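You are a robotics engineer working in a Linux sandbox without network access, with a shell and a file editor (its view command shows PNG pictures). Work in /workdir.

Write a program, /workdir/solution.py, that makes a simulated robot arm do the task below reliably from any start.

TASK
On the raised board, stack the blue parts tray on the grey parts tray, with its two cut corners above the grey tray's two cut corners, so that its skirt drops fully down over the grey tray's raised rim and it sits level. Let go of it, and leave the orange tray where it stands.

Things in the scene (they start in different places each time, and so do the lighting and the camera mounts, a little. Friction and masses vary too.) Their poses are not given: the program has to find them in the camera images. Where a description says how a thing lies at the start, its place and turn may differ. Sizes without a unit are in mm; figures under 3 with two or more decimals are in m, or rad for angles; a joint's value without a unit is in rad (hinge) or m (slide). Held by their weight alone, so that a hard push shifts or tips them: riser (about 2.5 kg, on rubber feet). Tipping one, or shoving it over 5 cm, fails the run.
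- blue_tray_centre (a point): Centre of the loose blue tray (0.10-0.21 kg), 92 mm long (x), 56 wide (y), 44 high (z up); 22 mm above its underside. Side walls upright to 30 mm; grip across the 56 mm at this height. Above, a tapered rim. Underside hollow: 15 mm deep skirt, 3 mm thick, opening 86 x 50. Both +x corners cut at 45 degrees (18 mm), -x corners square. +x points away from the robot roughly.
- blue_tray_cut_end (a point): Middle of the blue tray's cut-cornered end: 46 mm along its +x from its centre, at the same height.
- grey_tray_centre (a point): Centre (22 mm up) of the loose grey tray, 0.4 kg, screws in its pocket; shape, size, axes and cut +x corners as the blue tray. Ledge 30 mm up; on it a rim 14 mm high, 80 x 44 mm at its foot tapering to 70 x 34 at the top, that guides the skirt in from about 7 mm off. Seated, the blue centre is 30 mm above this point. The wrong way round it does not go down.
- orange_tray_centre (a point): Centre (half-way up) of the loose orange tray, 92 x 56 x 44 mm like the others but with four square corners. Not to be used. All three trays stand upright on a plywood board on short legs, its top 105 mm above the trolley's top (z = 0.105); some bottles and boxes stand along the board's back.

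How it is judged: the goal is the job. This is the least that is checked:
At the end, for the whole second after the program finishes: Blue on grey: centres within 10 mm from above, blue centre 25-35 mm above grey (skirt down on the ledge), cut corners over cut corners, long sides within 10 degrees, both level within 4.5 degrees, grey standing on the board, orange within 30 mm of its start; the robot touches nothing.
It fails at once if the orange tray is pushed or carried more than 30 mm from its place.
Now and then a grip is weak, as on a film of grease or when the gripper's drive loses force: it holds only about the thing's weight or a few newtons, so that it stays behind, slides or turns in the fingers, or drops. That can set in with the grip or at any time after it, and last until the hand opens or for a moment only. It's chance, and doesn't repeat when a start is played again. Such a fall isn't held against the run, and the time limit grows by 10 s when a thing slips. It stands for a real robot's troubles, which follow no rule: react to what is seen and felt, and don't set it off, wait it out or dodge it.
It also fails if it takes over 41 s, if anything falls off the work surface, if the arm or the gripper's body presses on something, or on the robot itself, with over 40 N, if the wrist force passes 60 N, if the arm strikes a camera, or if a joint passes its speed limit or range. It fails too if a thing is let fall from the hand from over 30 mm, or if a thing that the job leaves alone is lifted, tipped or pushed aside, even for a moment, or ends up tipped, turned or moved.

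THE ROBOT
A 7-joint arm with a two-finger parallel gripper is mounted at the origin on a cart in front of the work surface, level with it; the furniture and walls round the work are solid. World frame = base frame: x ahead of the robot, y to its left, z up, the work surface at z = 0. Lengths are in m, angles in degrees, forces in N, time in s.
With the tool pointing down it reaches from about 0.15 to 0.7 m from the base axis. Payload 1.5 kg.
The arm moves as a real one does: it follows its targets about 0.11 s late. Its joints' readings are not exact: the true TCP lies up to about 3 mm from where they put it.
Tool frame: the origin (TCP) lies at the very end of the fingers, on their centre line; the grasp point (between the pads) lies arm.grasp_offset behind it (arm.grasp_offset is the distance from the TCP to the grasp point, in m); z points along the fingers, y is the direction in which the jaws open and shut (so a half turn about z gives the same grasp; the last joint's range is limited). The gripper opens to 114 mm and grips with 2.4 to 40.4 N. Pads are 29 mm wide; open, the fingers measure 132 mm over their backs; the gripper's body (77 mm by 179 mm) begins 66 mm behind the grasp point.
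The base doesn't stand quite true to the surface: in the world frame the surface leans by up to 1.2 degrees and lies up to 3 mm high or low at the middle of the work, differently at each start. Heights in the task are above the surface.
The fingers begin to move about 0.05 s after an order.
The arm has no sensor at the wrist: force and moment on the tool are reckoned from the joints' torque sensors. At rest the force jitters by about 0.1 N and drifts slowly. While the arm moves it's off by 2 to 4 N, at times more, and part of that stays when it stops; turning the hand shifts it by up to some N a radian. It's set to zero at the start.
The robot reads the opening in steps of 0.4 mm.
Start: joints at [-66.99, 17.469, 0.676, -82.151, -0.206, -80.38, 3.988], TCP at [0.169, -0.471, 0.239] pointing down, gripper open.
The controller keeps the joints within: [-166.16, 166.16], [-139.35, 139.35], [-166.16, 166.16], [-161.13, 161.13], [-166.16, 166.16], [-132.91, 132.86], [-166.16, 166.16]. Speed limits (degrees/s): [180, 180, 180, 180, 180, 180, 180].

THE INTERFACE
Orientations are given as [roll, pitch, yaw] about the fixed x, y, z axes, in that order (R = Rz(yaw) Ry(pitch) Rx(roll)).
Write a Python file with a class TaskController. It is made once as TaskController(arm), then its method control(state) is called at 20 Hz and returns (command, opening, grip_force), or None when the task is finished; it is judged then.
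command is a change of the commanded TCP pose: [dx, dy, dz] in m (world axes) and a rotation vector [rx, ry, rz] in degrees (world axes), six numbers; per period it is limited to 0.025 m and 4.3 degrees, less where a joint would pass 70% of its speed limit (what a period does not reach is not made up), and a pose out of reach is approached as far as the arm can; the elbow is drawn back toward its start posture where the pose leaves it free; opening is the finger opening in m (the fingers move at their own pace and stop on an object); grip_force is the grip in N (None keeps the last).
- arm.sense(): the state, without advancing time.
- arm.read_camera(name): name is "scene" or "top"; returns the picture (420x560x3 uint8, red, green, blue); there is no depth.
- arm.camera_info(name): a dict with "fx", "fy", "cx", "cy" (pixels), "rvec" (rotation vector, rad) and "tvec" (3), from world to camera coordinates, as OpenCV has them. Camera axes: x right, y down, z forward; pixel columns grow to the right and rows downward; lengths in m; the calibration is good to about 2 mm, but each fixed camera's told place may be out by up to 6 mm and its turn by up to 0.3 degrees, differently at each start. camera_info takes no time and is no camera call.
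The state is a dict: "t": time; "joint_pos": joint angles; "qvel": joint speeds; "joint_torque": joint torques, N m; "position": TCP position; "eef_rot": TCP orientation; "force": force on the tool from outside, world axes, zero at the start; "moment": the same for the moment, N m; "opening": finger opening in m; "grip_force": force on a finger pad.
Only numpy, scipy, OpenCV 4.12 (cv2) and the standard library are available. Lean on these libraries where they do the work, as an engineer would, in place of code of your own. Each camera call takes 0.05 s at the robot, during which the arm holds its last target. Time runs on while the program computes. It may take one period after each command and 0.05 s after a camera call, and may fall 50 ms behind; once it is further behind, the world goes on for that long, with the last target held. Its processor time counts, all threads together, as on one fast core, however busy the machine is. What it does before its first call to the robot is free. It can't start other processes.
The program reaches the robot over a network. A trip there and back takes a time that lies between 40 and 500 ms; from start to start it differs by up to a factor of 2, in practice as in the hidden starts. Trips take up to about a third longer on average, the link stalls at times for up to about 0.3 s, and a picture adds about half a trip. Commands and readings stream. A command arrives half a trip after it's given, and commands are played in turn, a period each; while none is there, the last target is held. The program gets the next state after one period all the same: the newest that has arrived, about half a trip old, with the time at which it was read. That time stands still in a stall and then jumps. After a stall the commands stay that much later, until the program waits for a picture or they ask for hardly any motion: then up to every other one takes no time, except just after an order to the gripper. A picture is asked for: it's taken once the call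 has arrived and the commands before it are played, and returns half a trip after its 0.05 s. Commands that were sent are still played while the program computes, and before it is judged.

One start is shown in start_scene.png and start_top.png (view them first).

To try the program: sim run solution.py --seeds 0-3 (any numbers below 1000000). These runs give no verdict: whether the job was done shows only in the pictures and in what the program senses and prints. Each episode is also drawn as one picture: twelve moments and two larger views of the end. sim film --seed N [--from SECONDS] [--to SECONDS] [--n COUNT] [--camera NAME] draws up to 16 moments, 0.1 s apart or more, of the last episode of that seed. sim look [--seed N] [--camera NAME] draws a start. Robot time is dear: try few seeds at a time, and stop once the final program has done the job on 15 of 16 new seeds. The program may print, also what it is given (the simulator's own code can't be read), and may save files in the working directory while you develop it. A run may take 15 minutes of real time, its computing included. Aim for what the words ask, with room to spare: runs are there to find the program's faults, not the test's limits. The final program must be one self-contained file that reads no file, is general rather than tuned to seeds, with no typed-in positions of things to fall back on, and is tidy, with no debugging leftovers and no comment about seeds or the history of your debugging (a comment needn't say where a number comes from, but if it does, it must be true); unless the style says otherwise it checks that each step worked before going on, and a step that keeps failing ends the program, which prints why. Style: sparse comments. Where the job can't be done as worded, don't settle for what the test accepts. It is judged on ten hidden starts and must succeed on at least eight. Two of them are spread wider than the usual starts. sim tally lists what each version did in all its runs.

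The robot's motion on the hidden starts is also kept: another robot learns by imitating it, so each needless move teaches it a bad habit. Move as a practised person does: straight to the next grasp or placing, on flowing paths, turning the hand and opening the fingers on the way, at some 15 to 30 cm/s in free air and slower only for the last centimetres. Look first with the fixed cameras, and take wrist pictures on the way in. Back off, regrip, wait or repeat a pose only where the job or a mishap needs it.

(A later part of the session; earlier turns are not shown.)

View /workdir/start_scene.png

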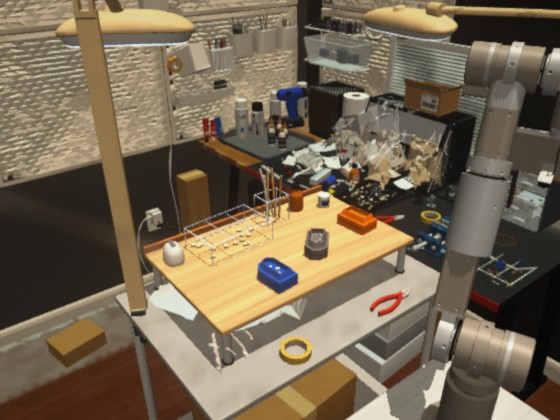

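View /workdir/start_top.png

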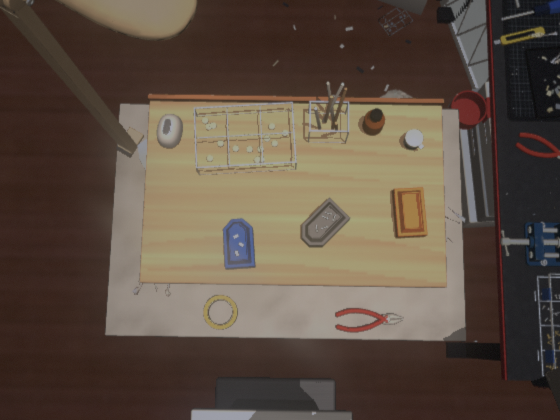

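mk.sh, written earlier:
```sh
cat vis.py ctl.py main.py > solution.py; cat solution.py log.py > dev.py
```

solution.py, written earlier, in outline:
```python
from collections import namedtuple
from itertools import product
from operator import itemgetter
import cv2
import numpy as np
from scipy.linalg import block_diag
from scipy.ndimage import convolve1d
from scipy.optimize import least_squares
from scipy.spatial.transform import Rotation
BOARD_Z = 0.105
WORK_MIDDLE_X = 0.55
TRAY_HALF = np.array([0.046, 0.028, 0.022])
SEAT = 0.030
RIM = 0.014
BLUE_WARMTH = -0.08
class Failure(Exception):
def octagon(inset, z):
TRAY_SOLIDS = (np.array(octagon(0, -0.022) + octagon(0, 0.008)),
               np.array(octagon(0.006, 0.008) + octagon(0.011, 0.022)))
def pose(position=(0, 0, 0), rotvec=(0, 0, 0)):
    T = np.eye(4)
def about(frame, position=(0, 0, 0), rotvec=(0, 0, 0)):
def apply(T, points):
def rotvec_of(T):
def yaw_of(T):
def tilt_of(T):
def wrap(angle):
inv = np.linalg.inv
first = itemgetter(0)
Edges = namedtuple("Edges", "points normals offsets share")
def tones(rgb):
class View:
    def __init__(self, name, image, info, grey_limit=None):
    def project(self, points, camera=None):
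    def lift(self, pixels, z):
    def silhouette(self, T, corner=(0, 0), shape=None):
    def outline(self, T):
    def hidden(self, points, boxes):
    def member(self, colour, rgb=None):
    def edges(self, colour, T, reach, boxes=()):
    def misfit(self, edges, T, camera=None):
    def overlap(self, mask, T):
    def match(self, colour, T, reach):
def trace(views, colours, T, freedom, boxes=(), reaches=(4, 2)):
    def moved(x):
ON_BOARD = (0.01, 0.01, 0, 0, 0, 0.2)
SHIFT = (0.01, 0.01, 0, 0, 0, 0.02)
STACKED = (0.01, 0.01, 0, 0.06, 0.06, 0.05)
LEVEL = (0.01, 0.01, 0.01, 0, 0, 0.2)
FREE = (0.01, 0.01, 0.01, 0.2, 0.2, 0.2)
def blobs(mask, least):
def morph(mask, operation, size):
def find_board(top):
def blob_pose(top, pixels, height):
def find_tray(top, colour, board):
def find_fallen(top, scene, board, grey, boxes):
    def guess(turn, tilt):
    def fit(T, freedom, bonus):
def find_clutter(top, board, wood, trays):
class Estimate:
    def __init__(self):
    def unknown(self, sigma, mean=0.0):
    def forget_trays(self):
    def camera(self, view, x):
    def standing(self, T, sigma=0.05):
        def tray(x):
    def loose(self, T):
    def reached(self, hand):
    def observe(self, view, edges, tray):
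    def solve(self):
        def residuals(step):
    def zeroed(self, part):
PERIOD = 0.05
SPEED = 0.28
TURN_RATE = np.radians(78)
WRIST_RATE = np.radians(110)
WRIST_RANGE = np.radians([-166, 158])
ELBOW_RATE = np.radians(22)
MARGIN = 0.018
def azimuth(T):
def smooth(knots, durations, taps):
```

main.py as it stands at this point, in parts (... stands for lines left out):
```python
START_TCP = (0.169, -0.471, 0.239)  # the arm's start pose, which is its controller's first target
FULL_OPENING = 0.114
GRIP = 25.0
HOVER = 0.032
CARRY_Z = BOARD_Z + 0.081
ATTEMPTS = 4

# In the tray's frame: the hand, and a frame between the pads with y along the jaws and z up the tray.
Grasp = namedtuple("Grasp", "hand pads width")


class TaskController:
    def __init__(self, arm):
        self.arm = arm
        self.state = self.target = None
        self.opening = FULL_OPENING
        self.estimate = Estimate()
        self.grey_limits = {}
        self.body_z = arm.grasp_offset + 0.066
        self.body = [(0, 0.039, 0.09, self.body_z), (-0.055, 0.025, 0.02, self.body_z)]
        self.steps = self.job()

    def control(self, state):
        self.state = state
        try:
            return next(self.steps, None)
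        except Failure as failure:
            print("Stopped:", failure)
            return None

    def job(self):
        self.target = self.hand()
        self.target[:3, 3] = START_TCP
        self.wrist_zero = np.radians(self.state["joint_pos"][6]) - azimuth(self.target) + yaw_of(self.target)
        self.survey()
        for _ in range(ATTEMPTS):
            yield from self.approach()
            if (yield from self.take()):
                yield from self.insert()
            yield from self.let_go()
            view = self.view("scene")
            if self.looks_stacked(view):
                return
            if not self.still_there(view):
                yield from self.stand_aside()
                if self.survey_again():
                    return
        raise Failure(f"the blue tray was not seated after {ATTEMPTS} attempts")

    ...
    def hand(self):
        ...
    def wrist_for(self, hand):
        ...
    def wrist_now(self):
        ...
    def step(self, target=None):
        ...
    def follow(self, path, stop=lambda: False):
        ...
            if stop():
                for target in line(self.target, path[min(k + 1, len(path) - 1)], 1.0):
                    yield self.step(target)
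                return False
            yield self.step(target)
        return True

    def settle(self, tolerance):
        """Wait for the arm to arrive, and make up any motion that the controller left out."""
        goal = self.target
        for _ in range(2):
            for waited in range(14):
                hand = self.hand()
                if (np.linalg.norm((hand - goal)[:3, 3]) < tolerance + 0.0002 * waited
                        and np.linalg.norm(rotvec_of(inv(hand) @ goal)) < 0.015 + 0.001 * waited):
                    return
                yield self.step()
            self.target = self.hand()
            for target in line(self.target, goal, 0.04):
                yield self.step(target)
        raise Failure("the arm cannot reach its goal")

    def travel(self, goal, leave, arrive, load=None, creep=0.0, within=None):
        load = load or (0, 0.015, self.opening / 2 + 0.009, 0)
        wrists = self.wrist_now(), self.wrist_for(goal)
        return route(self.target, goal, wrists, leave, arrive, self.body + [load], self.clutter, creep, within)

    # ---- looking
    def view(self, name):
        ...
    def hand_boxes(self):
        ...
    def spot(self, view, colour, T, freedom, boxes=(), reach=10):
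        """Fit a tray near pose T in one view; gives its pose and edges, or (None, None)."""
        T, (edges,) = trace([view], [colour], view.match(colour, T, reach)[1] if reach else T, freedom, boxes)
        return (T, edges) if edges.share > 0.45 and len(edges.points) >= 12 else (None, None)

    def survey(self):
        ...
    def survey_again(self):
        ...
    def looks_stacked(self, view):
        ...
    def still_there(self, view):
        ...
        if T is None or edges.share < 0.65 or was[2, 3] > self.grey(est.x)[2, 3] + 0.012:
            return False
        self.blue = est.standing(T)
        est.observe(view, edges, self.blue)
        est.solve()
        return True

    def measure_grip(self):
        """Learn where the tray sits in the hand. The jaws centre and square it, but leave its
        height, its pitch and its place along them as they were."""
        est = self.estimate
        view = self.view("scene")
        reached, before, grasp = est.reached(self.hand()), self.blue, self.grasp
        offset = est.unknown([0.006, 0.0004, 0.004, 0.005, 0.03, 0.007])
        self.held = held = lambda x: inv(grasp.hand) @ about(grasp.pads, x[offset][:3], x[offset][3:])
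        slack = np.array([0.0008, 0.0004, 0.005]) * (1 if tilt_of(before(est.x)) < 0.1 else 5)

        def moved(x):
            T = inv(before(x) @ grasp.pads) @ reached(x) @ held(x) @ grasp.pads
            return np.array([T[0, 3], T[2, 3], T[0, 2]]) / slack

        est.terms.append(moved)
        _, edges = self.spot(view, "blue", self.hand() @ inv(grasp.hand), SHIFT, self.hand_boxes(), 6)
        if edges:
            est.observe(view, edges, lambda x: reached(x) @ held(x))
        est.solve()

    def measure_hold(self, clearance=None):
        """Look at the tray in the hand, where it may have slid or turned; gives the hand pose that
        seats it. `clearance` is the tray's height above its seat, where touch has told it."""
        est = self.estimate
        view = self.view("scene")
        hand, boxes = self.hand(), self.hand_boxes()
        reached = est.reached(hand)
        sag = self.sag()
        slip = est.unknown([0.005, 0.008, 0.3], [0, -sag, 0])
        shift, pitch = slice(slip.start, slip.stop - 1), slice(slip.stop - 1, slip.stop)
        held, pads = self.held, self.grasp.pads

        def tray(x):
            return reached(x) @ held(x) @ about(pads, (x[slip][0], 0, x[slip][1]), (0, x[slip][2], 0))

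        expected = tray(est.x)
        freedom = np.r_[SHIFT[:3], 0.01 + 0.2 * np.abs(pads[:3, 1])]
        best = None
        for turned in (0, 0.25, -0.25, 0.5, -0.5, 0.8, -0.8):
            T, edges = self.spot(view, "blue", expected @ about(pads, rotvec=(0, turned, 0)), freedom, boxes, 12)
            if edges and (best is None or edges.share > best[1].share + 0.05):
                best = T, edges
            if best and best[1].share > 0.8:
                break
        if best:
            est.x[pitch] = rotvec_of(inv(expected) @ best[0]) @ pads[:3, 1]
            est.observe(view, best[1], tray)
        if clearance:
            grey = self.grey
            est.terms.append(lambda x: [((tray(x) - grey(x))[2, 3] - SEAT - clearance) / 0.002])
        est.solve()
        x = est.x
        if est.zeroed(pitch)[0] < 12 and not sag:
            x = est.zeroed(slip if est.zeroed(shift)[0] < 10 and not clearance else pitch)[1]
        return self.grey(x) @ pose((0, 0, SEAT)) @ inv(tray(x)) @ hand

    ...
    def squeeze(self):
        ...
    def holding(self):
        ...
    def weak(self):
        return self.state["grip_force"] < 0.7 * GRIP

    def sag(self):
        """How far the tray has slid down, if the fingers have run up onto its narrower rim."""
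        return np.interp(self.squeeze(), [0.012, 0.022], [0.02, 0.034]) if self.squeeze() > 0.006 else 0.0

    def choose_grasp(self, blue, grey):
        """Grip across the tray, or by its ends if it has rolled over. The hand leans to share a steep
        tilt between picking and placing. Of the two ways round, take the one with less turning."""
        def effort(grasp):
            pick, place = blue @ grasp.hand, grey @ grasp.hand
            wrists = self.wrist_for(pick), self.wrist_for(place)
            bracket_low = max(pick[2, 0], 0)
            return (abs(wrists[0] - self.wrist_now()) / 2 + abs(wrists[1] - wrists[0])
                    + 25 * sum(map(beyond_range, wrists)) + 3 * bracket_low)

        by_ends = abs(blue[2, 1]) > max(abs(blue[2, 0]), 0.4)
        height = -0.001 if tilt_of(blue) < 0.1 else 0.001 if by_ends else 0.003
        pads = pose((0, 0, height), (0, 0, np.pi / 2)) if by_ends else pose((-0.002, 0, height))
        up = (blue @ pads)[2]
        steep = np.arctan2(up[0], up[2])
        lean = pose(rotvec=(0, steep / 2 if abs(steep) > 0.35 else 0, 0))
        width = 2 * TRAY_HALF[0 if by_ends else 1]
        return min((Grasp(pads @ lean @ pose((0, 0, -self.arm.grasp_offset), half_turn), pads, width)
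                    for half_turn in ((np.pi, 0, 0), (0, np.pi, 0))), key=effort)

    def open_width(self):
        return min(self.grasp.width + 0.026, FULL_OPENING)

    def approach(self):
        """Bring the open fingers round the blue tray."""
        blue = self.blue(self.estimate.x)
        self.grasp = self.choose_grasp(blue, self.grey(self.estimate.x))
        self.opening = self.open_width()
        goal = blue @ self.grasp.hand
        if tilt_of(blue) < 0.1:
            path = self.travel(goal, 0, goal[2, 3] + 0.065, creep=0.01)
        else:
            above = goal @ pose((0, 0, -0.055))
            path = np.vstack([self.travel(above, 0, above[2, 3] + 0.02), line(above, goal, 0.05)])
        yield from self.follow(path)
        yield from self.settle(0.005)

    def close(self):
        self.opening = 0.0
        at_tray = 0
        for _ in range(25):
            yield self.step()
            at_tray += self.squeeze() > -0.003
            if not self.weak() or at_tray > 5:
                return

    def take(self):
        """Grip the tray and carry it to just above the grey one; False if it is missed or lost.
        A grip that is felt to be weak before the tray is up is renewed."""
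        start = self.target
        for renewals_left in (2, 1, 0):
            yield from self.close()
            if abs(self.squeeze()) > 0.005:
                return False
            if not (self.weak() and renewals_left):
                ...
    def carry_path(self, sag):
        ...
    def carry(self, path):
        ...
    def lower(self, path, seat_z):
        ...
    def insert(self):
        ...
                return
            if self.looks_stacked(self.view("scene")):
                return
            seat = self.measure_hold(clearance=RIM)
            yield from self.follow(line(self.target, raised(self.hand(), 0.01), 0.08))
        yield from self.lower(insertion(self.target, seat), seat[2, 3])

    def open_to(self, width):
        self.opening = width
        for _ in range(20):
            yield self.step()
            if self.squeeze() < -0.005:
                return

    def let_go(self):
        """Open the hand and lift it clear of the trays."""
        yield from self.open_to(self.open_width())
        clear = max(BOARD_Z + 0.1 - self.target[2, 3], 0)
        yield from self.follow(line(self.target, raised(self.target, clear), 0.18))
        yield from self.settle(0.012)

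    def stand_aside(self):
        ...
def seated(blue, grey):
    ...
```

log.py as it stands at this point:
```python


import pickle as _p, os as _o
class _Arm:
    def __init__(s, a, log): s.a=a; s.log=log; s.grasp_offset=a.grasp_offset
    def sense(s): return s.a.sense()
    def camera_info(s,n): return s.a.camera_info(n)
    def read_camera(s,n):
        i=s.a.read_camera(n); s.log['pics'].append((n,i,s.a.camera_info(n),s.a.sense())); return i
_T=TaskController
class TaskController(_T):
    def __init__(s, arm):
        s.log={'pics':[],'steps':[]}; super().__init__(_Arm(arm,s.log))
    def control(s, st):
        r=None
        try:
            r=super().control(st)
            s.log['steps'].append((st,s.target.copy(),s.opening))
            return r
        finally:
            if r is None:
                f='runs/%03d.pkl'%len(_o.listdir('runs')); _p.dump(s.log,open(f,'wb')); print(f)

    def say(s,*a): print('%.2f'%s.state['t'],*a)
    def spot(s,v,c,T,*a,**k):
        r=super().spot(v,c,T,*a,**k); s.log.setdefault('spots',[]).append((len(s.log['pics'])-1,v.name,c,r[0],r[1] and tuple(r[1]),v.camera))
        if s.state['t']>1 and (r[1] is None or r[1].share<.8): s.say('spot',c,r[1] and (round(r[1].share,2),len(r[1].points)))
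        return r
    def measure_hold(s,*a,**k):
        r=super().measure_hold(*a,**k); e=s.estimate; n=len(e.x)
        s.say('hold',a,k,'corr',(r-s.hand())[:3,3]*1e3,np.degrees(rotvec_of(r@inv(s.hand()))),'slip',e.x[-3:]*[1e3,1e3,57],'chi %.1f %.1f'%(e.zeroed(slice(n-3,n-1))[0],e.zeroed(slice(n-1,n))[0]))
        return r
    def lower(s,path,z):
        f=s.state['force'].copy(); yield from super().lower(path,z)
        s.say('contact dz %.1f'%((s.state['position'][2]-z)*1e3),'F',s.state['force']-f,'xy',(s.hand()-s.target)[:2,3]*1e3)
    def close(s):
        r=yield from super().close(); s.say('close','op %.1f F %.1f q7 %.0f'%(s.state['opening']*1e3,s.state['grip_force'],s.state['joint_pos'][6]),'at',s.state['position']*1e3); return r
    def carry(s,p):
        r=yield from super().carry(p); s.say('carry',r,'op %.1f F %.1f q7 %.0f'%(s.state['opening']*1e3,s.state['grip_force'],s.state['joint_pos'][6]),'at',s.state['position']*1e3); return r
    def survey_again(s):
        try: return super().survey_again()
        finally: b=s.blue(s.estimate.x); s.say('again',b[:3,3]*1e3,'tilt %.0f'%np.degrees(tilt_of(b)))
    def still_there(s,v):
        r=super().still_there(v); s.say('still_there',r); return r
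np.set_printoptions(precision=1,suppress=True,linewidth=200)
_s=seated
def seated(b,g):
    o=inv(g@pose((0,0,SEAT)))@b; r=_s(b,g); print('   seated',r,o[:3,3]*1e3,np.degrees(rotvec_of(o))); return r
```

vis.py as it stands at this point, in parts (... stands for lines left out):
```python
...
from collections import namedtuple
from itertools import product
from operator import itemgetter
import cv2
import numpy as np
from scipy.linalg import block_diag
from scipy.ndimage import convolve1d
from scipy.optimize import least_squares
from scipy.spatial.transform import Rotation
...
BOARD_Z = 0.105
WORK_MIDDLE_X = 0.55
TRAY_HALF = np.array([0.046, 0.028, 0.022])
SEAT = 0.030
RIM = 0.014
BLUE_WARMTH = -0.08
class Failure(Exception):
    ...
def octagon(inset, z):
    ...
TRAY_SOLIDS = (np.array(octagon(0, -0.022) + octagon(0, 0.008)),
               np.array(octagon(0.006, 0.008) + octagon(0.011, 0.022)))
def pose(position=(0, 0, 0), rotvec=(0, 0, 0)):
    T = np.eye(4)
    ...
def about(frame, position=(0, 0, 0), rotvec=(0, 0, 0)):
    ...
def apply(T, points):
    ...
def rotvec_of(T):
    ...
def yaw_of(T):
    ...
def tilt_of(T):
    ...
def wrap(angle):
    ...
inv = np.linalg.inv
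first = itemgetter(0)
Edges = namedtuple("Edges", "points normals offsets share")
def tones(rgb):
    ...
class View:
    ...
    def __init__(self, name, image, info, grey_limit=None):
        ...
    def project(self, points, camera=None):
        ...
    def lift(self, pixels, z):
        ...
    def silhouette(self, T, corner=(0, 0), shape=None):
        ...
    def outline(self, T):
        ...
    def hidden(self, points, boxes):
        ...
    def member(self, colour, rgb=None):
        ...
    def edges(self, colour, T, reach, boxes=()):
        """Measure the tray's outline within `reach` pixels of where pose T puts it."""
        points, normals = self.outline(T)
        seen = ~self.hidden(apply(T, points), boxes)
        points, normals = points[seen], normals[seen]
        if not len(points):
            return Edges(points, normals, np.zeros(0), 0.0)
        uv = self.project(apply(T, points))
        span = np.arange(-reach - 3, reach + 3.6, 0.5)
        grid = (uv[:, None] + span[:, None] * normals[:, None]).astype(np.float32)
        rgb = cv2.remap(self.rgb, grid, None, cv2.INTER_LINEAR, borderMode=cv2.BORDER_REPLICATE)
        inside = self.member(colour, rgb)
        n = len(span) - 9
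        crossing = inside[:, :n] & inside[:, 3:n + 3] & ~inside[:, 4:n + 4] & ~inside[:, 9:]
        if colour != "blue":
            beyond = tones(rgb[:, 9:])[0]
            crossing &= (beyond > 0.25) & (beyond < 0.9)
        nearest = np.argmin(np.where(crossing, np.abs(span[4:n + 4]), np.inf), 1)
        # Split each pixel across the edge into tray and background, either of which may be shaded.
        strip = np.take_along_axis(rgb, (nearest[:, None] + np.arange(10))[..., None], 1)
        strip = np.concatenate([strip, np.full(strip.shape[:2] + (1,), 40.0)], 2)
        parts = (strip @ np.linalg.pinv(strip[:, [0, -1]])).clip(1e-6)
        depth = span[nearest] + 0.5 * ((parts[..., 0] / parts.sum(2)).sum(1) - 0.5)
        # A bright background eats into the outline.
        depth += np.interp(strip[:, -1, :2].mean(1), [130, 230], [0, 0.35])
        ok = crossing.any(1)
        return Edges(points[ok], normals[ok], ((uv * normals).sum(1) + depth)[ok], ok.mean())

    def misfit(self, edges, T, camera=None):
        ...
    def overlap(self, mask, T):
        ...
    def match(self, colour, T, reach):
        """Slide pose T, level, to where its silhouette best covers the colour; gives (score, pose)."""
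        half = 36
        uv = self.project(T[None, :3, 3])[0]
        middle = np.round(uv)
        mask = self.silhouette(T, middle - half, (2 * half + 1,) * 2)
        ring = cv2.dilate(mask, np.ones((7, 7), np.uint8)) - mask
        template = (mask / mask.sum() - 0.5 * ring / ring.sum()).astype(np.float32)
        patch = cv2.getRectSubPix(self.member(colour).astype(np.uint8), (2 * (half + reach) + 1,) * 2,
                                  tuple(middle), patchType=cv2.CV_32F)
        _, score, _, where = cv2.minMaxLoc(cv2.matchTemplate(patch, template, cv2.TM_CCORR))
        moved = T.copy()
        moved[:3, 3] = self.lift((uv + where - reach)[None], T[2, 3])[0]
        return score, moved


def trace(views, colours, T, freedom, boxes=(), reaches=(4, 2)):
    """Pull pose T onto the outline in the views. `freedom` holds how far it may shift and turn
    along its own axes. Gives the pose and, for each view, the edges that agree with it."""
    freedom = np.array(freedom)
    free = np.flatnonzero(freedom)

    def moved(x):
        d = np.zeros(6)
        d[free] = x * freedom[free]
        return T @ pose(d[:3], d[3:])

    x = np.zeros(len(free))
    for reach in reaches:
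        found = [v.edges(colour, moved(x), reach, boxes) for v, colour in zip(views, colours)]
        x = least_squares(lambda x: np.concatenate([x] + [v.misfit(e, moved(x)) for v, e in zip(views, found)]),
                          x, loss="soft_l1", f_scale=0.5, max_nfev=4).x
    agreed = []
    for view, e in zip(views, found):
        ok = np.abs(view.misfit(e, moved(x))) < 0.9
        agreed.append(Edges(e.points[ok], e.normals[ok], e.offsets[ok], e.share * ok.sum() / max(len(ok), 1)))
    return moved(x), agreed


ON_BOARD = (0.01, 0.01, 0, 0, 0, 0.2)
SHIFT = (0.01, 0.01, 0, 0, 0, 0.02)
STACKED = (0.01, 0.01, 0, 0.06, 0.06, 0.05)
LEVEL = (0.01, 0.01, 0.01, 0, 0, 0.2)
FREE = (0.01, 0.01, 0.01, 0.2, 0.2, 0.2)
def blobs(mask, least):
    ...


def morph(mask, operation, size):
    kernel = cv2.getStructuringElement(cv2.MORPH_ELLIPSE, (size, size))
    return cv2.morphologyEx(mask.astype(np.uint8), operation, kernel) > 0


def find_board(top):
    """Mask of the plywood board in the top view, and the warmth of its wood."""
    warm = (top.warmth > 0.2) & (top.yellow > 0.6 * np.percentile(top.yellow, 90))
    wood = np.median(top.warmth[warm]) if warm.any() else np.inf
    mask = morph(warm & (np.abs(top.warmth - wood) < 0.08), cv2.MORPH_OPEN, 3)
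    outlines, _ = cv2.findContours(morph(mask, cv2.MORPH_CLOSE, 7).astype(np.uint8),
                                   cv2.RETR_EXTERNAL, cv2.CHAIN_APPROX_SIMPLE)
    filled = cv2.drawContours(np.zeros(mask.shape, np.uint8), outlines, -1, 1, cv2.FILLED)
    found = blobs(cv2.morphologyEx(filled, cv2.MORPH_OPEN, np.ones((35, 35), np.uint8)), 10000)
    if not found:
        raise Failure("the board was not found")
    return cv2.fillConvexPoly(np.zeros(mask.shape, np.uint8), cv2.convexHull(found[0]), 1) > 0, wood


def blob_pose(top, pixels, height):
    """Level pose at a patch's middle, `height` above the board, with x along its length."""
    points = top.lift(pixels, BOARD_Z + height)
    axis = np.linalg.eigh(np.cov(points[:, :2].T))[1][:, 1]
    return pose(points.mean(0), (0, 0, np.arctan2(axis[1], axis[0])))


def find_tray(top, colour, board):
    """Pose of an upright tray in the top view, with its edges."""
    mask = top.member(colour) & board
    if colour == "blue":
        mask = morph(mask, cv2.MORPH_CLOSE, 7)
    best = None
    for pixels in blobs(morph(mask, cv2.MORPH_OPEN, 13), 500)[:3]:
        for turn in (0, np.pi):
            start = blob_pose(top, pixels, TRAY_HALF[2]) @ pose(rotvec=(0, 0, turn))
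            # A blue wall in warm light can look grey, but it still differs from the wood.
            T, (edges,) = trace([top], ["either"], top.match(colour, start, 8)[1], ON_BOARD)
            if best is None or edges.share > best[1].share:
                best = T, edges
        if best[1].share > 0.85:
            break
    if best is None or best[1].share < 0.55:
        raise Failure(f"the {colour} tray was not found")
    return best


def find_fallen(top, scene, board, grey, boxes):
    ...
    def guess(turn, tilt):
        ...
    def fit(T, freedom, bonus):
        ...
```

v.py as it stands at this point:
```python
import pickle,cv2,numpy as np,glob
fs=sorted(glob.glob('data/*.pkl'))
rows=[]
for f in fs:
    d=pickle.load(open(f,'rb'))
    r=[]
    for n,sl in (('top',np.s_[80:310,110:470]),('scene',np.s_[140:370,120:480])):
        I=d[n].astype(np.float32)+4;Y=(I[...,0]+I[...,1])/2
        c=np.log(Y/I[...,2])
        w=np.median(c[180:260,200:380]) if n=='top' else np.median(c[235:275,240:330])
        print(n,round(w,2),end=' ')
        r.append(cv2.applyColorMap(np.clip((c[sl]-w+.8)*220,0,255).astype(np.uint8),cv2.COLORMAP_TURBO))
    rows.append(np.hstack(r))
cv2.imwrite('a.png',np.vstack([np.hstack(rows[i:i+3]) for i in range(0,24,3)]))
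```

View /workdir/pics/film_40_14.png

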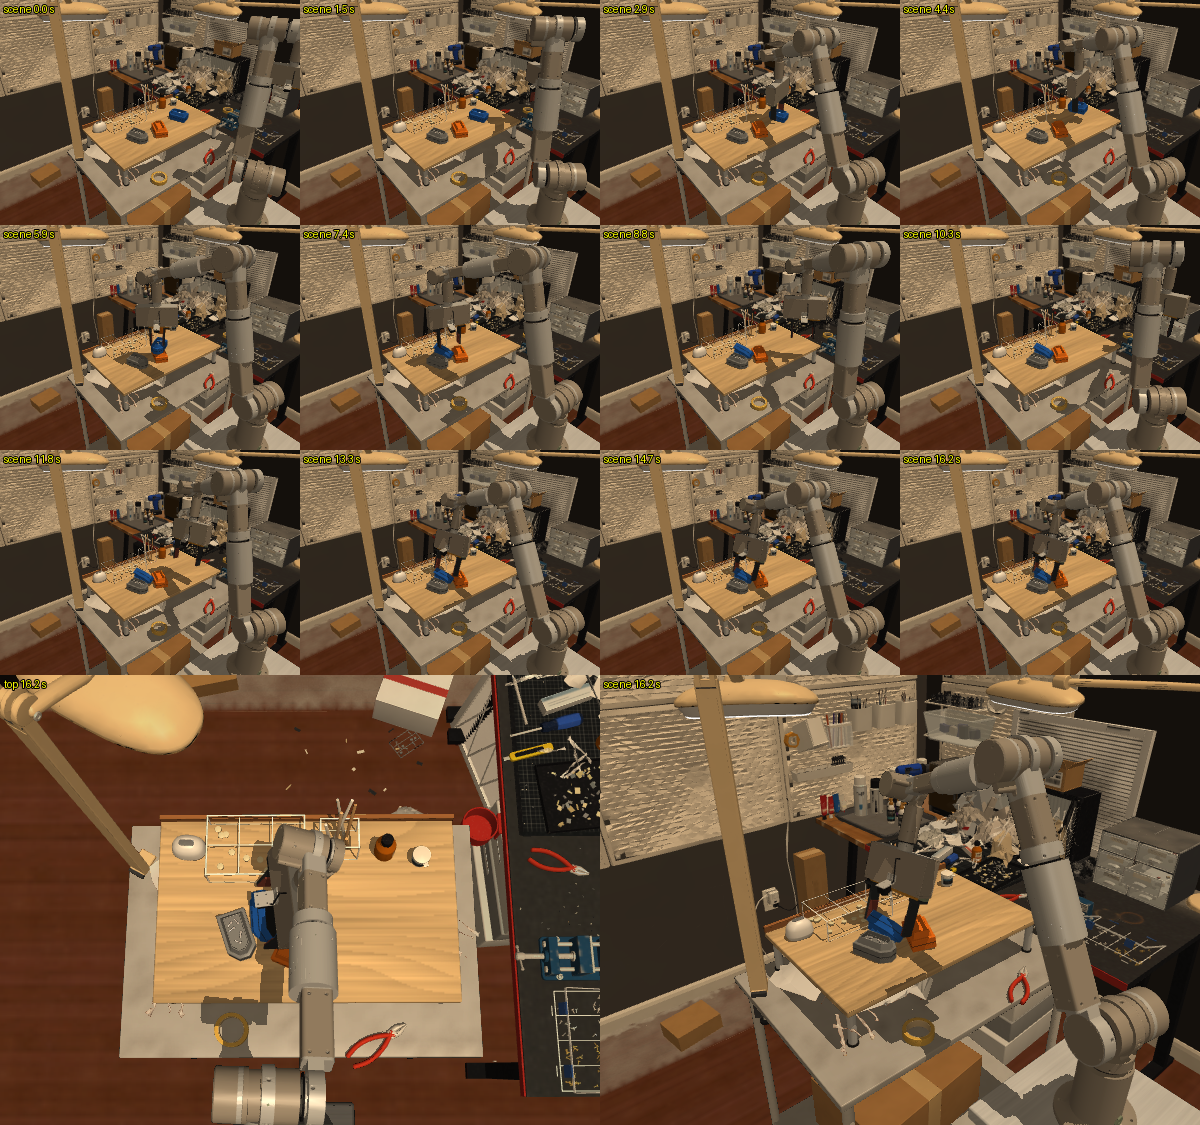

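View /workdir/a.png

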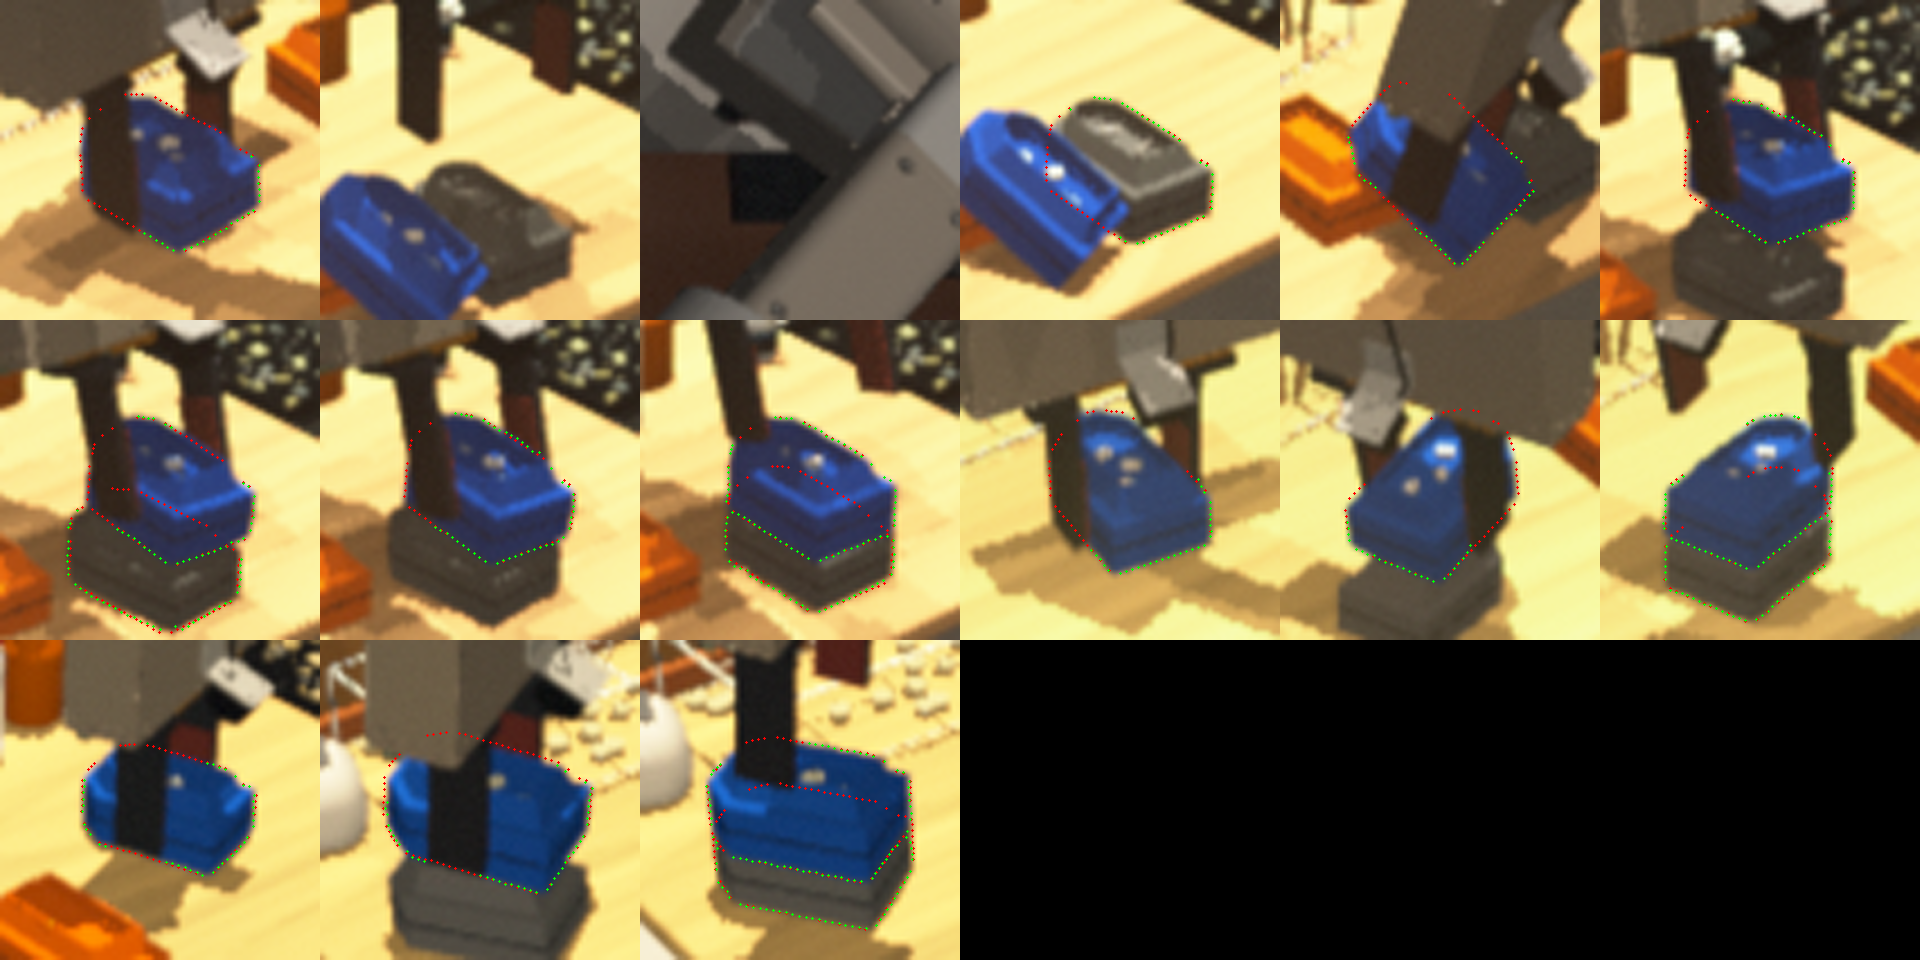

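```bash
cd /workdir; python3 - <<'E'
s=open('main.py').read()
def rep(a,b):
    global s
    assert a in s,a
    s=s.replace(a,b)
rep('''        self.state = state
        try:''','''        self.stale = self.stale + 1 if self.state and state["t"] <= self.state["t"] else 0
        self.state = state
        try:''')
rep("        self.opening = FULL_OPENING\n","        self.stale = 0\n        self.opening = FULL_OPENING\n")
rep('''            yield from self.approach()
            if (yield from self.take()):''','''            if (yield from self.approach()) and (yield from self.take()):''')
a=s.index("    def settle(");b=s.index("    def travel(")
s=s[:a]+'''    def feel_along(self, path, stop):
        """Run a path until `stop` turns true, which gives False. Pauses while no readings come."""
        for target in path:
            while self.stale > 2:
                yield self.step()
            if stop():
                return False
            yield self.step(target)
        return True

    def blocked(self):
        return self.state["force"][2] > 11

    def settle(self, tolerance):
        """Wait for the arm to arrive, and make up any motion that the controller left out.
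        False if something holds the hand up."""
        goal = self.target
        for _ in range(2):
            for waited in range(28):
                hand, ease = self.hand(), min(waited, 12)
                if self.blocked() and hand[2, 3] > goal[2, 3]:
                    return False
                if (np.linalg.norm((hand - goal)[:3, 3]) < tolerance + 0.0002 * ease
                        and np.linalg.norm(rotvec_of(inv(hand) @ goal)) < 0.015 + 0.001 * ease):
                    return True
                yield self.step()
            self.target = self.hand()
            if not (yield from self.feel_along(line(self.target, goal, 0.04), self.blocked)):
                return False
        raise Failure("the arm cannot reach its goal")

'''+s[b:]
a=s.index("    def choose_grasp(");b=s.index("    def close(")
s=s[:a]+'''    def choose_grasp(self, blue, grey):
        """Grip across the middle, the way round that needs less turning. Where the tray has rolled
        over or the fingers lack room, grip off the middle or by the ends."""
        def effort(grasp):
            pick, place = blue @ grasp.hand, grey @ grasp.hand
            wrists = self.wrist_for(pick), self.wrist_for(place)
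            turning = abs(wrists[0] - self.wrist_now()) / 2 + abs(wrists[1] - wrists[0])
            awkward = 25 * sum(map(beyond_range, wrists)) + 3 * max(pick[2, 0], 0) + 60 * max(abs(pick[2, 1]) - 0.25, 0)
            unusual = 200 * abs(grasp.pads[0, 3]) + 12 * abs(grasp.pads[0, 1])
            return turning + awkward + unusual + 2500 * max(0.002 - self.finger_room(blue, grasp), 0)

        height = -0.001 if tilt_of(blue) < 0.1 else 0.002
        places = [(pose((x, 0, height)), 2 * TRAY_HALF[1]) for x in (-0.002, 0.012, -0.015, -0.027)]
        places.append((pose((0, 0, height), (0, 0, np.pi / 2)), 2 * TRAY_HALF[0]))
        grasps = []
        for (pads, width), half_turn in product(places, ((np.pi, 0, 0), (0, np.pi, 0))):
            # The hand leans so as to share a steep tilt between picking and placing.
            up = (blue @ pads)[2]
            steep = np.arctan2(up[0], up[2])
            lean = pose(rotvec=(0, steep / 2 if abs(steep) > 0.35 else 0, 0))
            hand = pads @ lean @ pose((0, 0, -self.arm.grasp_offset), half_turn)
            grasps.append(Grasp(hand, pads, width, min(width + 0.026, FULL_OPENING)))
        return min(grasps, key=effort)

    def finger_room(self, blue, grasp):
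        """Least distance from the open fingertips to the clutter and the grey tray."""
        top_of_grey = np.array(list(product(np.linspace(-0.042, 0.042, 11), np.linspace(-0.024, 0.024, 7), [0.012])))
        columns = np.vstack([self.clutter, apply(self.grey(self.estimate.x), top_of_grey)])
        columns = columns[np.linalg.norm(columns[:, :2] - blue[:2, 3], axis=1) < 0.1]
        d = apply(blue @ grasp.hand, fingertips(grasp.opening))[:, None] - columns
        return np.min(np.maximum(np.linalg.norm(d[..., :2], axis=2) - 0.007, d[..., 2]), initial=0.05)

    def approach(self):
        """Bring the open fingers round the blue tray; False if they come down on something."""
        blue = self.blue(self.estimate.x)
        self.grasp = self.choose_grasp(blue, self.grey(self.estimate.x))
        self.opening = self.grasp.opening
        goal = blue @ self.grasp.hand
        if tilt_of(blue) < 0.1 and self.finger_room(blue, self.grasp) > 0.003:
            free = yield from self.follow(self.travel(goal, 0, goal[2, 3] + 0.065, creep=0.01), self.blocked)
        else:
            above = goal @ pose((0, 0, -0.05))
            yield from self.follow(self.travel(above, 0, above[2, 3] + 0.02)[:-2])
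            free = yield from self.feel_along(line(self.target, goal, 0.045), self.blocked)
        if free and (yield from self.settle(0.005)):
            return True
        self.clutter = np.vstack([self.clutter, apply(self.hand(), fingertips(self.opening))])
        return False

'''+s[b:]
rep('"hand pads width"','"hand pads width opening"')
rep("self.open_to(self.open_width())","self.open_to(self.grasp.opening)")
rep("at_tray += self.squeeze() > -0.003","at_tray += self.squeeze() > -0.003 and not self.stale")
a=s.index("    def lower(");b=s.index("    def open_to(")
s=s[:a]+'''    def lower(self, seat, free_force):
        """Go down until the tray is felt to rest. Above the seat it takes more, to ride down the rim."""
        def rests():
            needed = 4.5 if self.state["position"][2] < seat[2, 3] + 0.005 else 11
            return self.state["force"][2] - free_force > needed or not self.holding()

        path = insertion(self.target, seat)
        yield from self.feel_along([*path] + [path[-1]] * 5, rests)

    def insert(self):
        """Seat the tray. If it stops short, on top of the rim, look again, lift it and line up anew."""
        seat = self.measure_hold()
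        free_force = min(self.state["force"][2], 4)
        for retries_left in (2, 1, 0):
            yield from self.lower(seat, free_force)
            if self.state["position"][2] < seat[2, 3] + 0.008 or not self.holding() or not retries_left:
                return
            if self.looks_stacked(self.view("scene")):
                return
            seat = self.measure_hold(clearance=RIM)
            yield from self.follow(line(self.target, raised(self.hand(), 0.01), 0.08))
            yield from self.settle(0.005)

'''+s[b:]
rep('''        if clearance:
            grey = self.grey
''','''        self.check_grey(view, boxes + [(best[0] if best else expected, TRAY_HALF)])
        if clearance:
            grey = self.grey
''')
rep('''    def measure_grip(''','''    def check_grey(self, view, boxes):
        """Take the grey tray's pose from this view if it has clearly been pushed."""
        was = self.grey(self.estimate.x)
        T, edges = self.spot(view, "grey", was, NUDGED, boxes, 0)
        if edges and edges.share > 0.7 and np.abs(view.misfit(edges, was)).mean() > 1:
            self.grey = self.estimate.standing(T)
            self.estimate.observe(view, edges, self.grey)

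    def measure_grip(''')
rep("est.zeroed(pitch)[0] < 12","est.zeroed(pitch)[0] < 3");rep("est.zeroed(shift)[0] < 10","est.zeroed(shift)[0] < 8")
rep('''        T, (edges,) = trace([view], [colour], view.match(colour, T, reach)[1] if reach else T, freedom, boxes)
''','''        start, reaches = (view.match(colour, T, reach), (4, 2)) if reach else (T, (6, 3, 2))
        T, (edges,) = trace([view], [colour], start, freedom, boxes, reaches)
''')
rep('''def seated(''','''def fingertips(opening):
    """Points along the ends of both fingers, in the hand's frame."""
    y = opening / 2 + 0.0045
    return np.array(list(product(np.linspace(-0.012, 0.012, 4), (-y, y), [0])))


def seated(''')
open('main.py','w').write(s)
s=open('vis.py').read()
rep("STACKED =","NUDGED = (0.01, 0.01, 0, 0, 0, 0.05)\nSTACKED =")
rep("_, score, _, where = cv2.minMaxLoc(cv2.matchTemplate(patch, template, cv2.TM_CCORR))","where = cv2.minMaxLoc(cv2.matchTemplate(patch, template, cv2.TM_CCORR))[3]")
rep("return score, moved","return moved");rep("; gives (score, pose).",".");rep("top.match(colour, start, 8)[1]","top.match(colour, start, 8)")
open('vis.py','w').write(s)
s=open('log.py').read()
rep('''    def lower(s,path,z):
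        f=s.state['force'].copy(); yield from super().lower(path,z)''','''    def approach(s):
        r=yield from super().approach(); x=s.estimate.x; s.say('approach',r,s.grasp.pads[:3,3]*1e3,s.grasp.width,'room %.0f'%(s.finger_room(s.blue(x),s.grasp)*1e3)); return r
    def check_grey(s,v,b):
        g=s.grey; was=g(s.estimate.x); super().check_grey(v,b); e=s.log['spots'][-1][4]
        s.say('grey',e and '%.2f %.2f %d'%(np.abs(v.misfit(Edges(*e),was)).mean(),e[3],len(e[0])),'MOVED' if g is not s.grey else '')
    def lower(s,seat,ff):
        z=seat[2,3]; f=s.state['force'].copy(); yield from super().lower(seat,ff)''')
rep("seat-z","") if 0 else None
rep("e.x[-3:]","e.x[sl]");rep("n=len(e.x)","n=s._n+6; sl=slice(n-3,n)");rep("r=super().measure_hold(*a,**k); e=s.estimate;","s._n=len(s.estimate.x); r=super().measure_hold(*a,**k); e=s.estimate;")
open('log.py','w').write(s)
E
sh mk.sh; mkdir -p looks; for s in $(seq 100 219); do f=$(sim look --seed $s --camera top | sed 's/picture: //'); mv $f looks/$s.png; done
cat > t5.py <<'E'
from solution import *
import pickle,glob
ds=[pickle.load(open(f,'rb'))['top_info'] for f in glob.glob('data/*.pkl')]
info={k:np.mean([d[k] for d in ds],0) for k in ds[0]}
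for f in sorted(glob.glob('looks/*.png')+['pics/look_%d.png'%k for k in range(2,38)]):
    top=View('top',cv2.imread(f)[...,::-1],info)
    try:
        b,w=find_board(top);top.grey_limit=w-.09
        (B,eb),(G,eg)=[find_tray(top,c,b) for c in('blue','grey')]
    except Failure as e: print(f,e);continue
    cl=find_clutter(top,b,w,[B,G]);tall=(cl[:,2]>.2).sum();orange=(cl[:,2]<.15).sum()
    o=[]
    for fl in(0,np.pi):
        ws=[wrap(.01+azimuth(T)-yaw_of(T)+fl) for T in(B,G)];o.append((np.degrees(sum(map(beyond_range,ws))).round(),np.degrees(ws).round()))
    o=min(o,key=first)
    if min(eb.share,eg.share)<.9 or tall<25 or not 60<orange<160 or o[0]>0 or min(G[1,3],B[1,3])<-.275 or not 45000<b.sum()<66000 or abs(yaw_of(B))>1.2: print(f,round(eb.share,2),round(eg.share,2),B[:2,3].round(2),round(yaw_of(B),2),G[:2,3].round(2),'tall',tall,'orange',orange,b.sum(),o)
E
python3 t5.py
```

```text
looks/104.png 0.97 0.84 [ 0.54 -0.24] -0.35 [ 0.48 -0.07] tall 113 orange 109 54555 (np.float64(0.0), array([ -4., -68.]))
looks/141.png 1.0 1.0 [ 0.49 -0.04] -0.21 [0.5  0.11] tall 96 orange 108 53669 (np.float64(6.0), array([-172.,  -10.]))
looks/146.png the blue tray was not found
looks/150.png the blue tray was not found
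looks/151.png 0.99 1.0 [0.58 0.18] 0.48 [ 0.5  -0.25] tall 11 orange 105 53858 (np.float64(0.0), array([-10., -93.]))
looks/159.png 1.0 1.0 [0.48 0.1 ] 0.49 [ 0.5  -0.28] tall 119 orange 101 52589 (np.float64(0.0), array([-16., 116.]))
looks/169.png 0.64 0.99 [0.55 0.01] 0.33 [ 0.56 -0.27] tall 0 orange 108 50992 (np.float64(0.0), array([ -17., -148.]))
looks/171.png 1.0 1.0 [0.5  0.14] 0.16 [ 0.52 -0.09] tall 75 orange 107 53972 (np.float64(5.0), array([   7., -171.]))
looks/174.png 0.99 0.82 [0.51 0.08] 0.3 [ 0.42 -0.07] tall 93 orange 109 53505 (np.float64(0.0), array([  -8., -131.]))
looks/183.png 1.0 0.98 [ 0.49 -0.22] -0.13 [0.47 0.18] tall 93 orange 103 53922 (np.float64(4.0), array([-16., 162.]))
looks/185.png the blue tray was not found
looks/191.png 0.71 1.0 [ 0.54 -0.28] 0.02 [0.49 0.03] tall 77 orange 104 52001 (np.float64(0.0), array([ -27., -153.]))
looks/194.png 1.0 1.0 [ 0.49 -0.17] 0.11 [0.53 0.04] tall 84 orange 0 51436 (np.float64(0.0), array([ -25., -111.]))
looks/198.png 0.89 1.0 [ 0.6  -0.29] -0.17 [0.54 0.06] tall 87 orange 109 51644 (np.float64(0.0), array([-15., -14.]))
looks/200.png 0.85 0.97 [ 0.52 -0.16] 0.17 [ 0.55 -0.04] tall 80 orange 106 54215 (np.float64(0.0), array([-26.,  97.]))
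looks/206.png 1.0 0.8 [ 0.59 -0.11] 0.19 [0.53 0.22] tall 96 orange 101 52106 (np.float64(0.0), array([-21.,  17.]))
looks/215.png 0.88 1.0 [ 0.47 -0.15] 0.1 [ 0.54 -0.04] tall 152 orange 106 53485 (np.float64(0.0), array([-22.,  16.]))
pics/look_10.png 0.87 0.96 [ 0.57 -0.17] 0.91 [ 0.51 -0.08] tall 172 orange 104 53596 (np.float64(0.0), array([-68., 119.]))
pics/look_14.png 0.82 1.0 [0.55 0.09] -0.3 [ 0.45 -0.  ] tall 41 orange 107 53810 (np.float64(0.0), array([ 27., 107.]))
pics/look_23.png 0.88 1.0 [0.45 0.11] -0.19 [ 0.42 -0.25] tall 91 orange 105 53576 (np.float64(0.0), array([ 25., -13.]))
pics/look_28.png 1.0 1.0 [ 0.43 -0.28] 0.11 [ 0.47 -0.1 ] tall 87 orange 105 54725 (np.float64(0.0), array([-39.,  26.]))
pics/look_31.png 1.0 1.0 [ 0.52 -0.03] -0.18 [ 0.5  -0.27] tall 91 orange 105 53622 (np.float64(6.0), array([-172.,   -4.]))
pics/look_7.png 0.96 0.87 [ 0.66 -0.22] 0.6 [ 0.48 -0.03] tall 98 orange 96 54755 (np.float64(0.0), array([-52.,  45.]))
pics/look_8.png 1.0 1.0 [ 0.47 -0.16] 0.03 [0.53 0.04] tall 98 orange 102 52012 (np.float64(2.0), array([-20., 160.]))
```

```bash
cd /workdir; cat > t6.py <<'E'
from solution import *
r=[];q=[]
for k in (146,150,185,169,191,151,194,206):
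    i=cv2.imread('looks/%d.png'%k)[90:320,110:470];w,y=tones(i[...,::-1].astype(np.float32)+4)
    r.append(cv2.resize(np.vstack([i,cv2.applyColorMap(np.clip((w+.5)*200,0,255).astype(np.uint8),cv2.COLORMAP_TURBO)]),None,fx=1.4,fy=1.4))
cv2.imwrite('a.png',np.vstack([np.hstack(r[:4]),np.hstack(r[4:])]))
E
python3 t6.py
```

View /workdir/a.png

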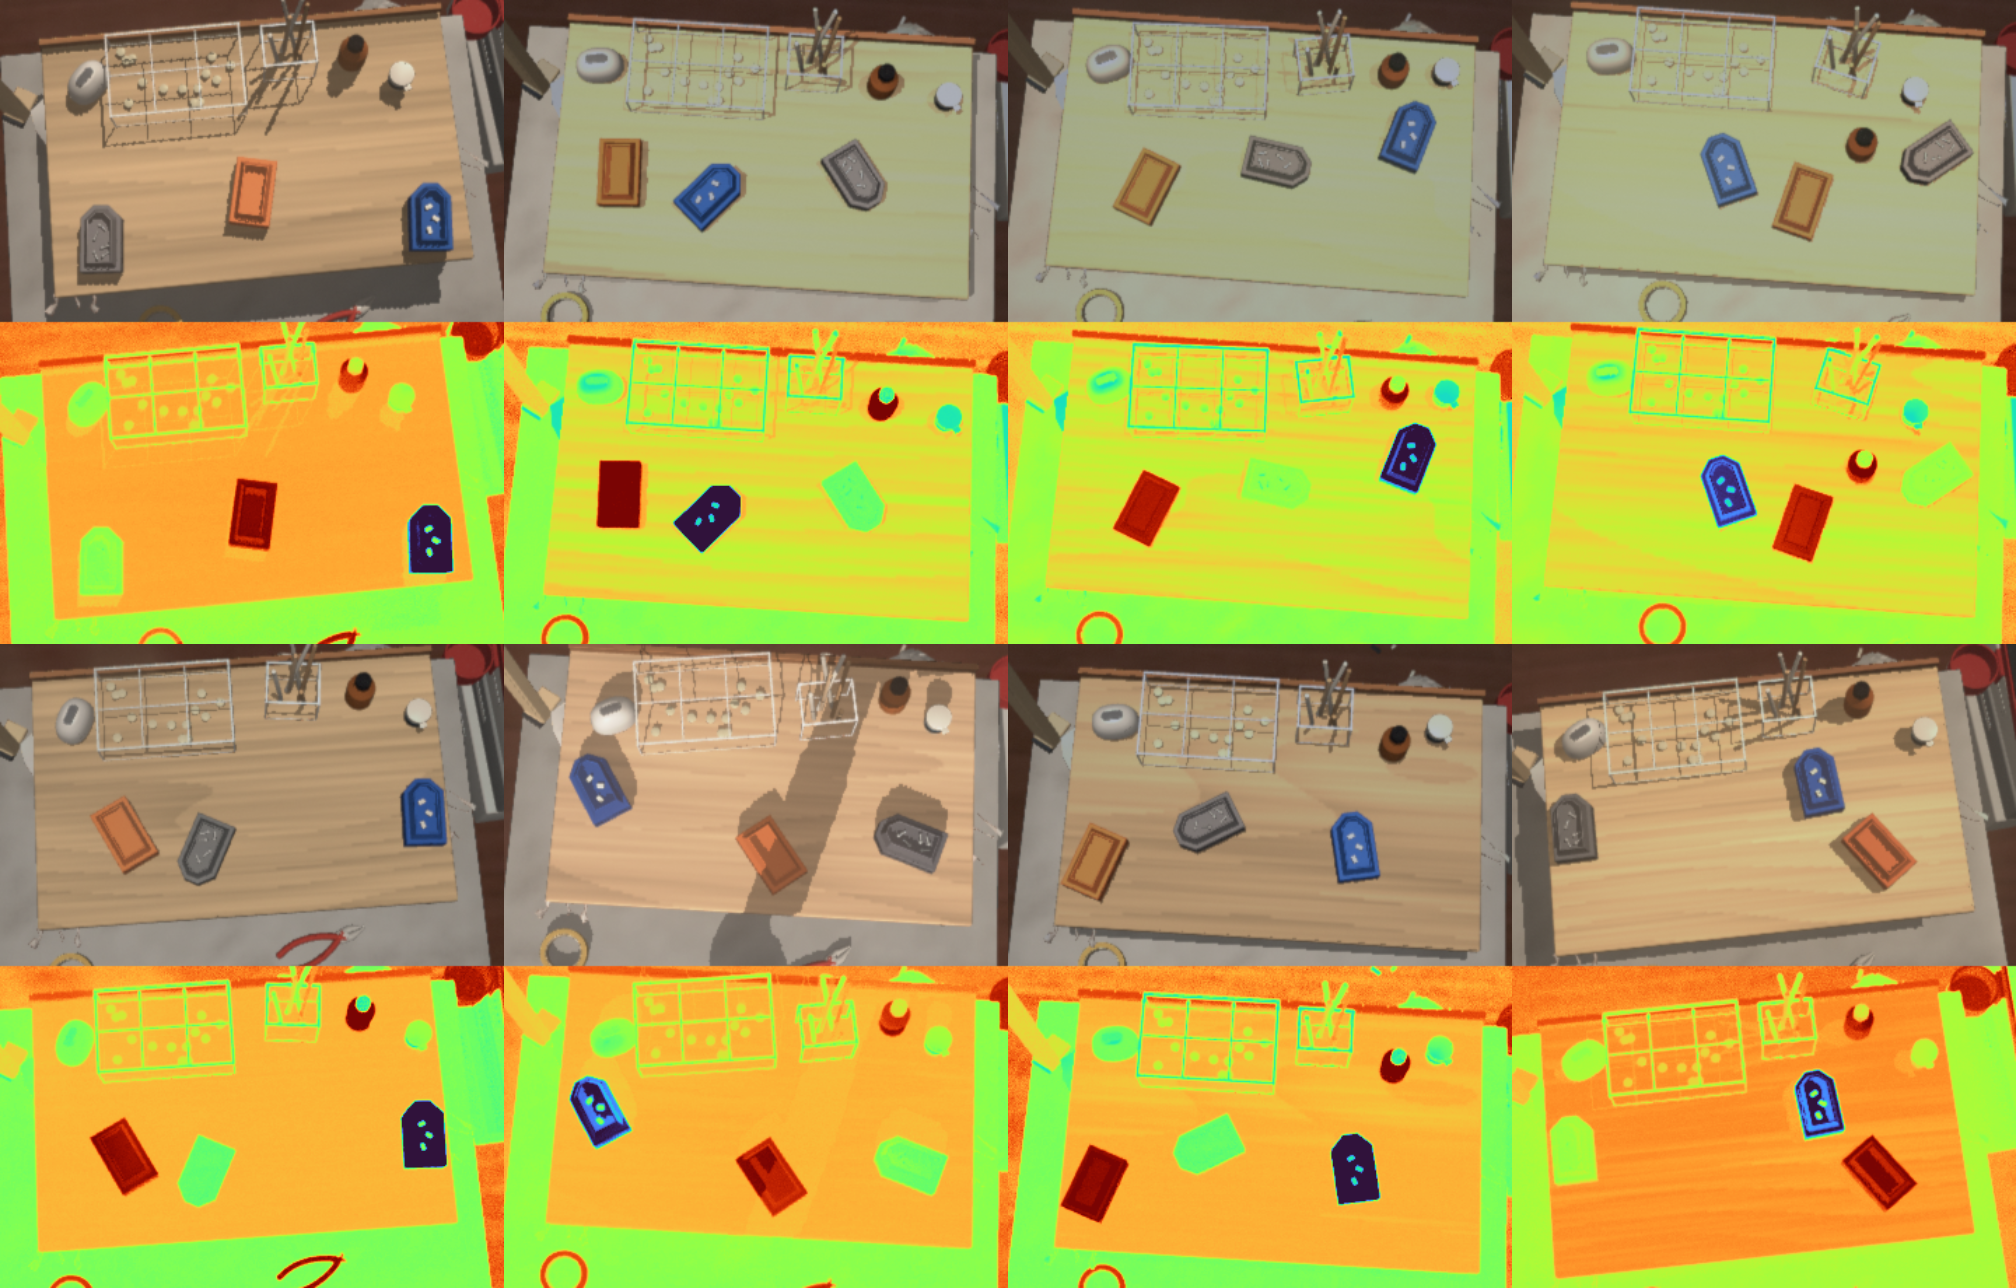

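```bash
cd /workdir; python3 - <<'E'
s=open('vis.py').read()
a=s.index('def find_board');b=s.index('def blob_pose')
s=s[:a]+'''def find_board(top):
    """Mask of the plywood board in the top view, and the warmth of its wood."""
    bright = top.yellow > 0.6 * np.percentile(top.yellow, 90)
    rough = np.percentile(top.warmth[bright], 65)
    wood = np.median(top.warmth[bright & (np.abs(top.warmth - rough) < 0.06)])
    mask = morph(bright & (np.abs(top.warmth - wood) < 0.06), cv2.MORPH_OPEN, 3)
    outlines, _ = cv2.findContours(morph(mask, cv2.MORPH_CLOSE, 7).astype(np.uint8),
                                   cv2.RETR_EXTERNAL, cv2.CHAIN_APPROX_SIMPLE)
    filled = cv2.drawContours(np.zeros(mask.shape, np.uint8), outlines, -1, 1, cv2.FILLED)
    found = blobs(cv2.morphologyEx(filled, cv2.MORPH_OPEN, np.ones((35, 35), np.uint8)), 10000)
    if not found:
        raise Failure("the board was not found")
    frame = hull_mask(cv2.boxPoints(cv2.minAreaRect(found[0])), mask.shape)
    return hull_mask(cv2.findNonZero(filled * frame), mask.shape), wood


'''+s[b:]
s=s.replace('''def find_board''','''def hull_mask(pixels, shape):
    return cv2.fillConvexPoly(np.zeros(shape, np.uint8), cv2.convexHull(pixels.astype(np.int32)), 1) > 0


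def find_board''')
s=s.replace("            crossing &= (beyond > 0.25) & (beyond < 0.9)","            crossing &= (beyond > min(self.grey_limit + 0.02, 0.25)) & (beyond < 0.9)")
open('vis.py','w').write(s)
E
sh mk.sh; cat > t7.py <<'E'
from solution import *
import pickle,glob
np.set_printoptions(precision=2,suppress=True,linewidth=250)
ds=[pickle.load(open(f,'rb')) for f in sorted(glob.glob('data/*.pkl'))]
info={k:np.mean([d['top_info'][k] for d in ds],0) for k in ds[0]['top_info']}
R=[]
for f in sorted(glob.glob('looks/*.png')):
    top=View('top',cv2.imread(f)[...,::-1],info)
    b,w=find_board(top);top.grey_limit=w-.07
    try:(B,eb),(G,eg)=[find_tray(top,c,b) for c in('blue','grey')]
    except Failure as e: print(f,e);continue
    m=morph(top.silhouette(G),cv2.MORPH_ERODE,5);mb=morph(top.silhouette(B),cv2.MORPH_ERODE,5);wm=morph(b,cv2.MORPH_ERODE,9)&(abs(top.warmth-w)<.1);r=[]
    wm[:190]=0;wm&=~morph(m|mb,cv2.MORPH_DILATE,11)
    for a in(.5,.25,0):
        W=np.log((a*top.rgb[...,0]+(1-a)*top.rgb[...,1])/top.rgb[...,2]);x=np.median(W[wm])
        r.append([x,x-np.percentile(W[wm],1),np.percentile(W[wm],99)-x,x-np.median(W[m]),x-np.percentile(W[m],95),np.percentile(W[m],3),np.percentile(W[mb],80)])
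    R.append(r)
R=np.array(R);print('wood, wood-lo, hi-wood, gap50, gap95, grey3, blue80');[print(np.percentile(R[:,k],[0,5,50,100],axis=0),'\n') for k in range(3)]
E
python3 t7.py
```

```text
wood, wood-lo, hi-wood, gap50, gap95, grey3, blue80
[[ 0.24  0.01  0.01  0.12  0.11 -0.01 -0.76]
 [ 0.3   0.01  0.01  0.2   0.16  0.03 -0.73]
 [ 0.38  0.03  0.03  0.3   0.27  0.06 -0.63]
 [ 0.44  0.08  0.07  0.36  0.35  0.15 -0.09]] 

[[ 0.25  0.01  0.01  0.15  0.13 -0.01 -0.66]
 [ 0.3   0.01  0.01  0.21  0.15  0.02 -0.62]
 [ 0.34  0.02  0.02  0.28  0.26  0.05 -0.54]
 [ 0.39  0.07  0.07  0.32  0.31  0.13 -0.11]] 

[[ 0.26  0.01  0.01  0.17  0.12 -0.01 -0.57]
 [ 0.27  0.01  0.01  0.19  0.15  0.   -0.52]
 [ 0.3   0.02  0.01  0.25  0.23  0.03 -0.45]
 [ 0.36  0.07  0.06  0.3   0.29  0.11 -0.13]]
```

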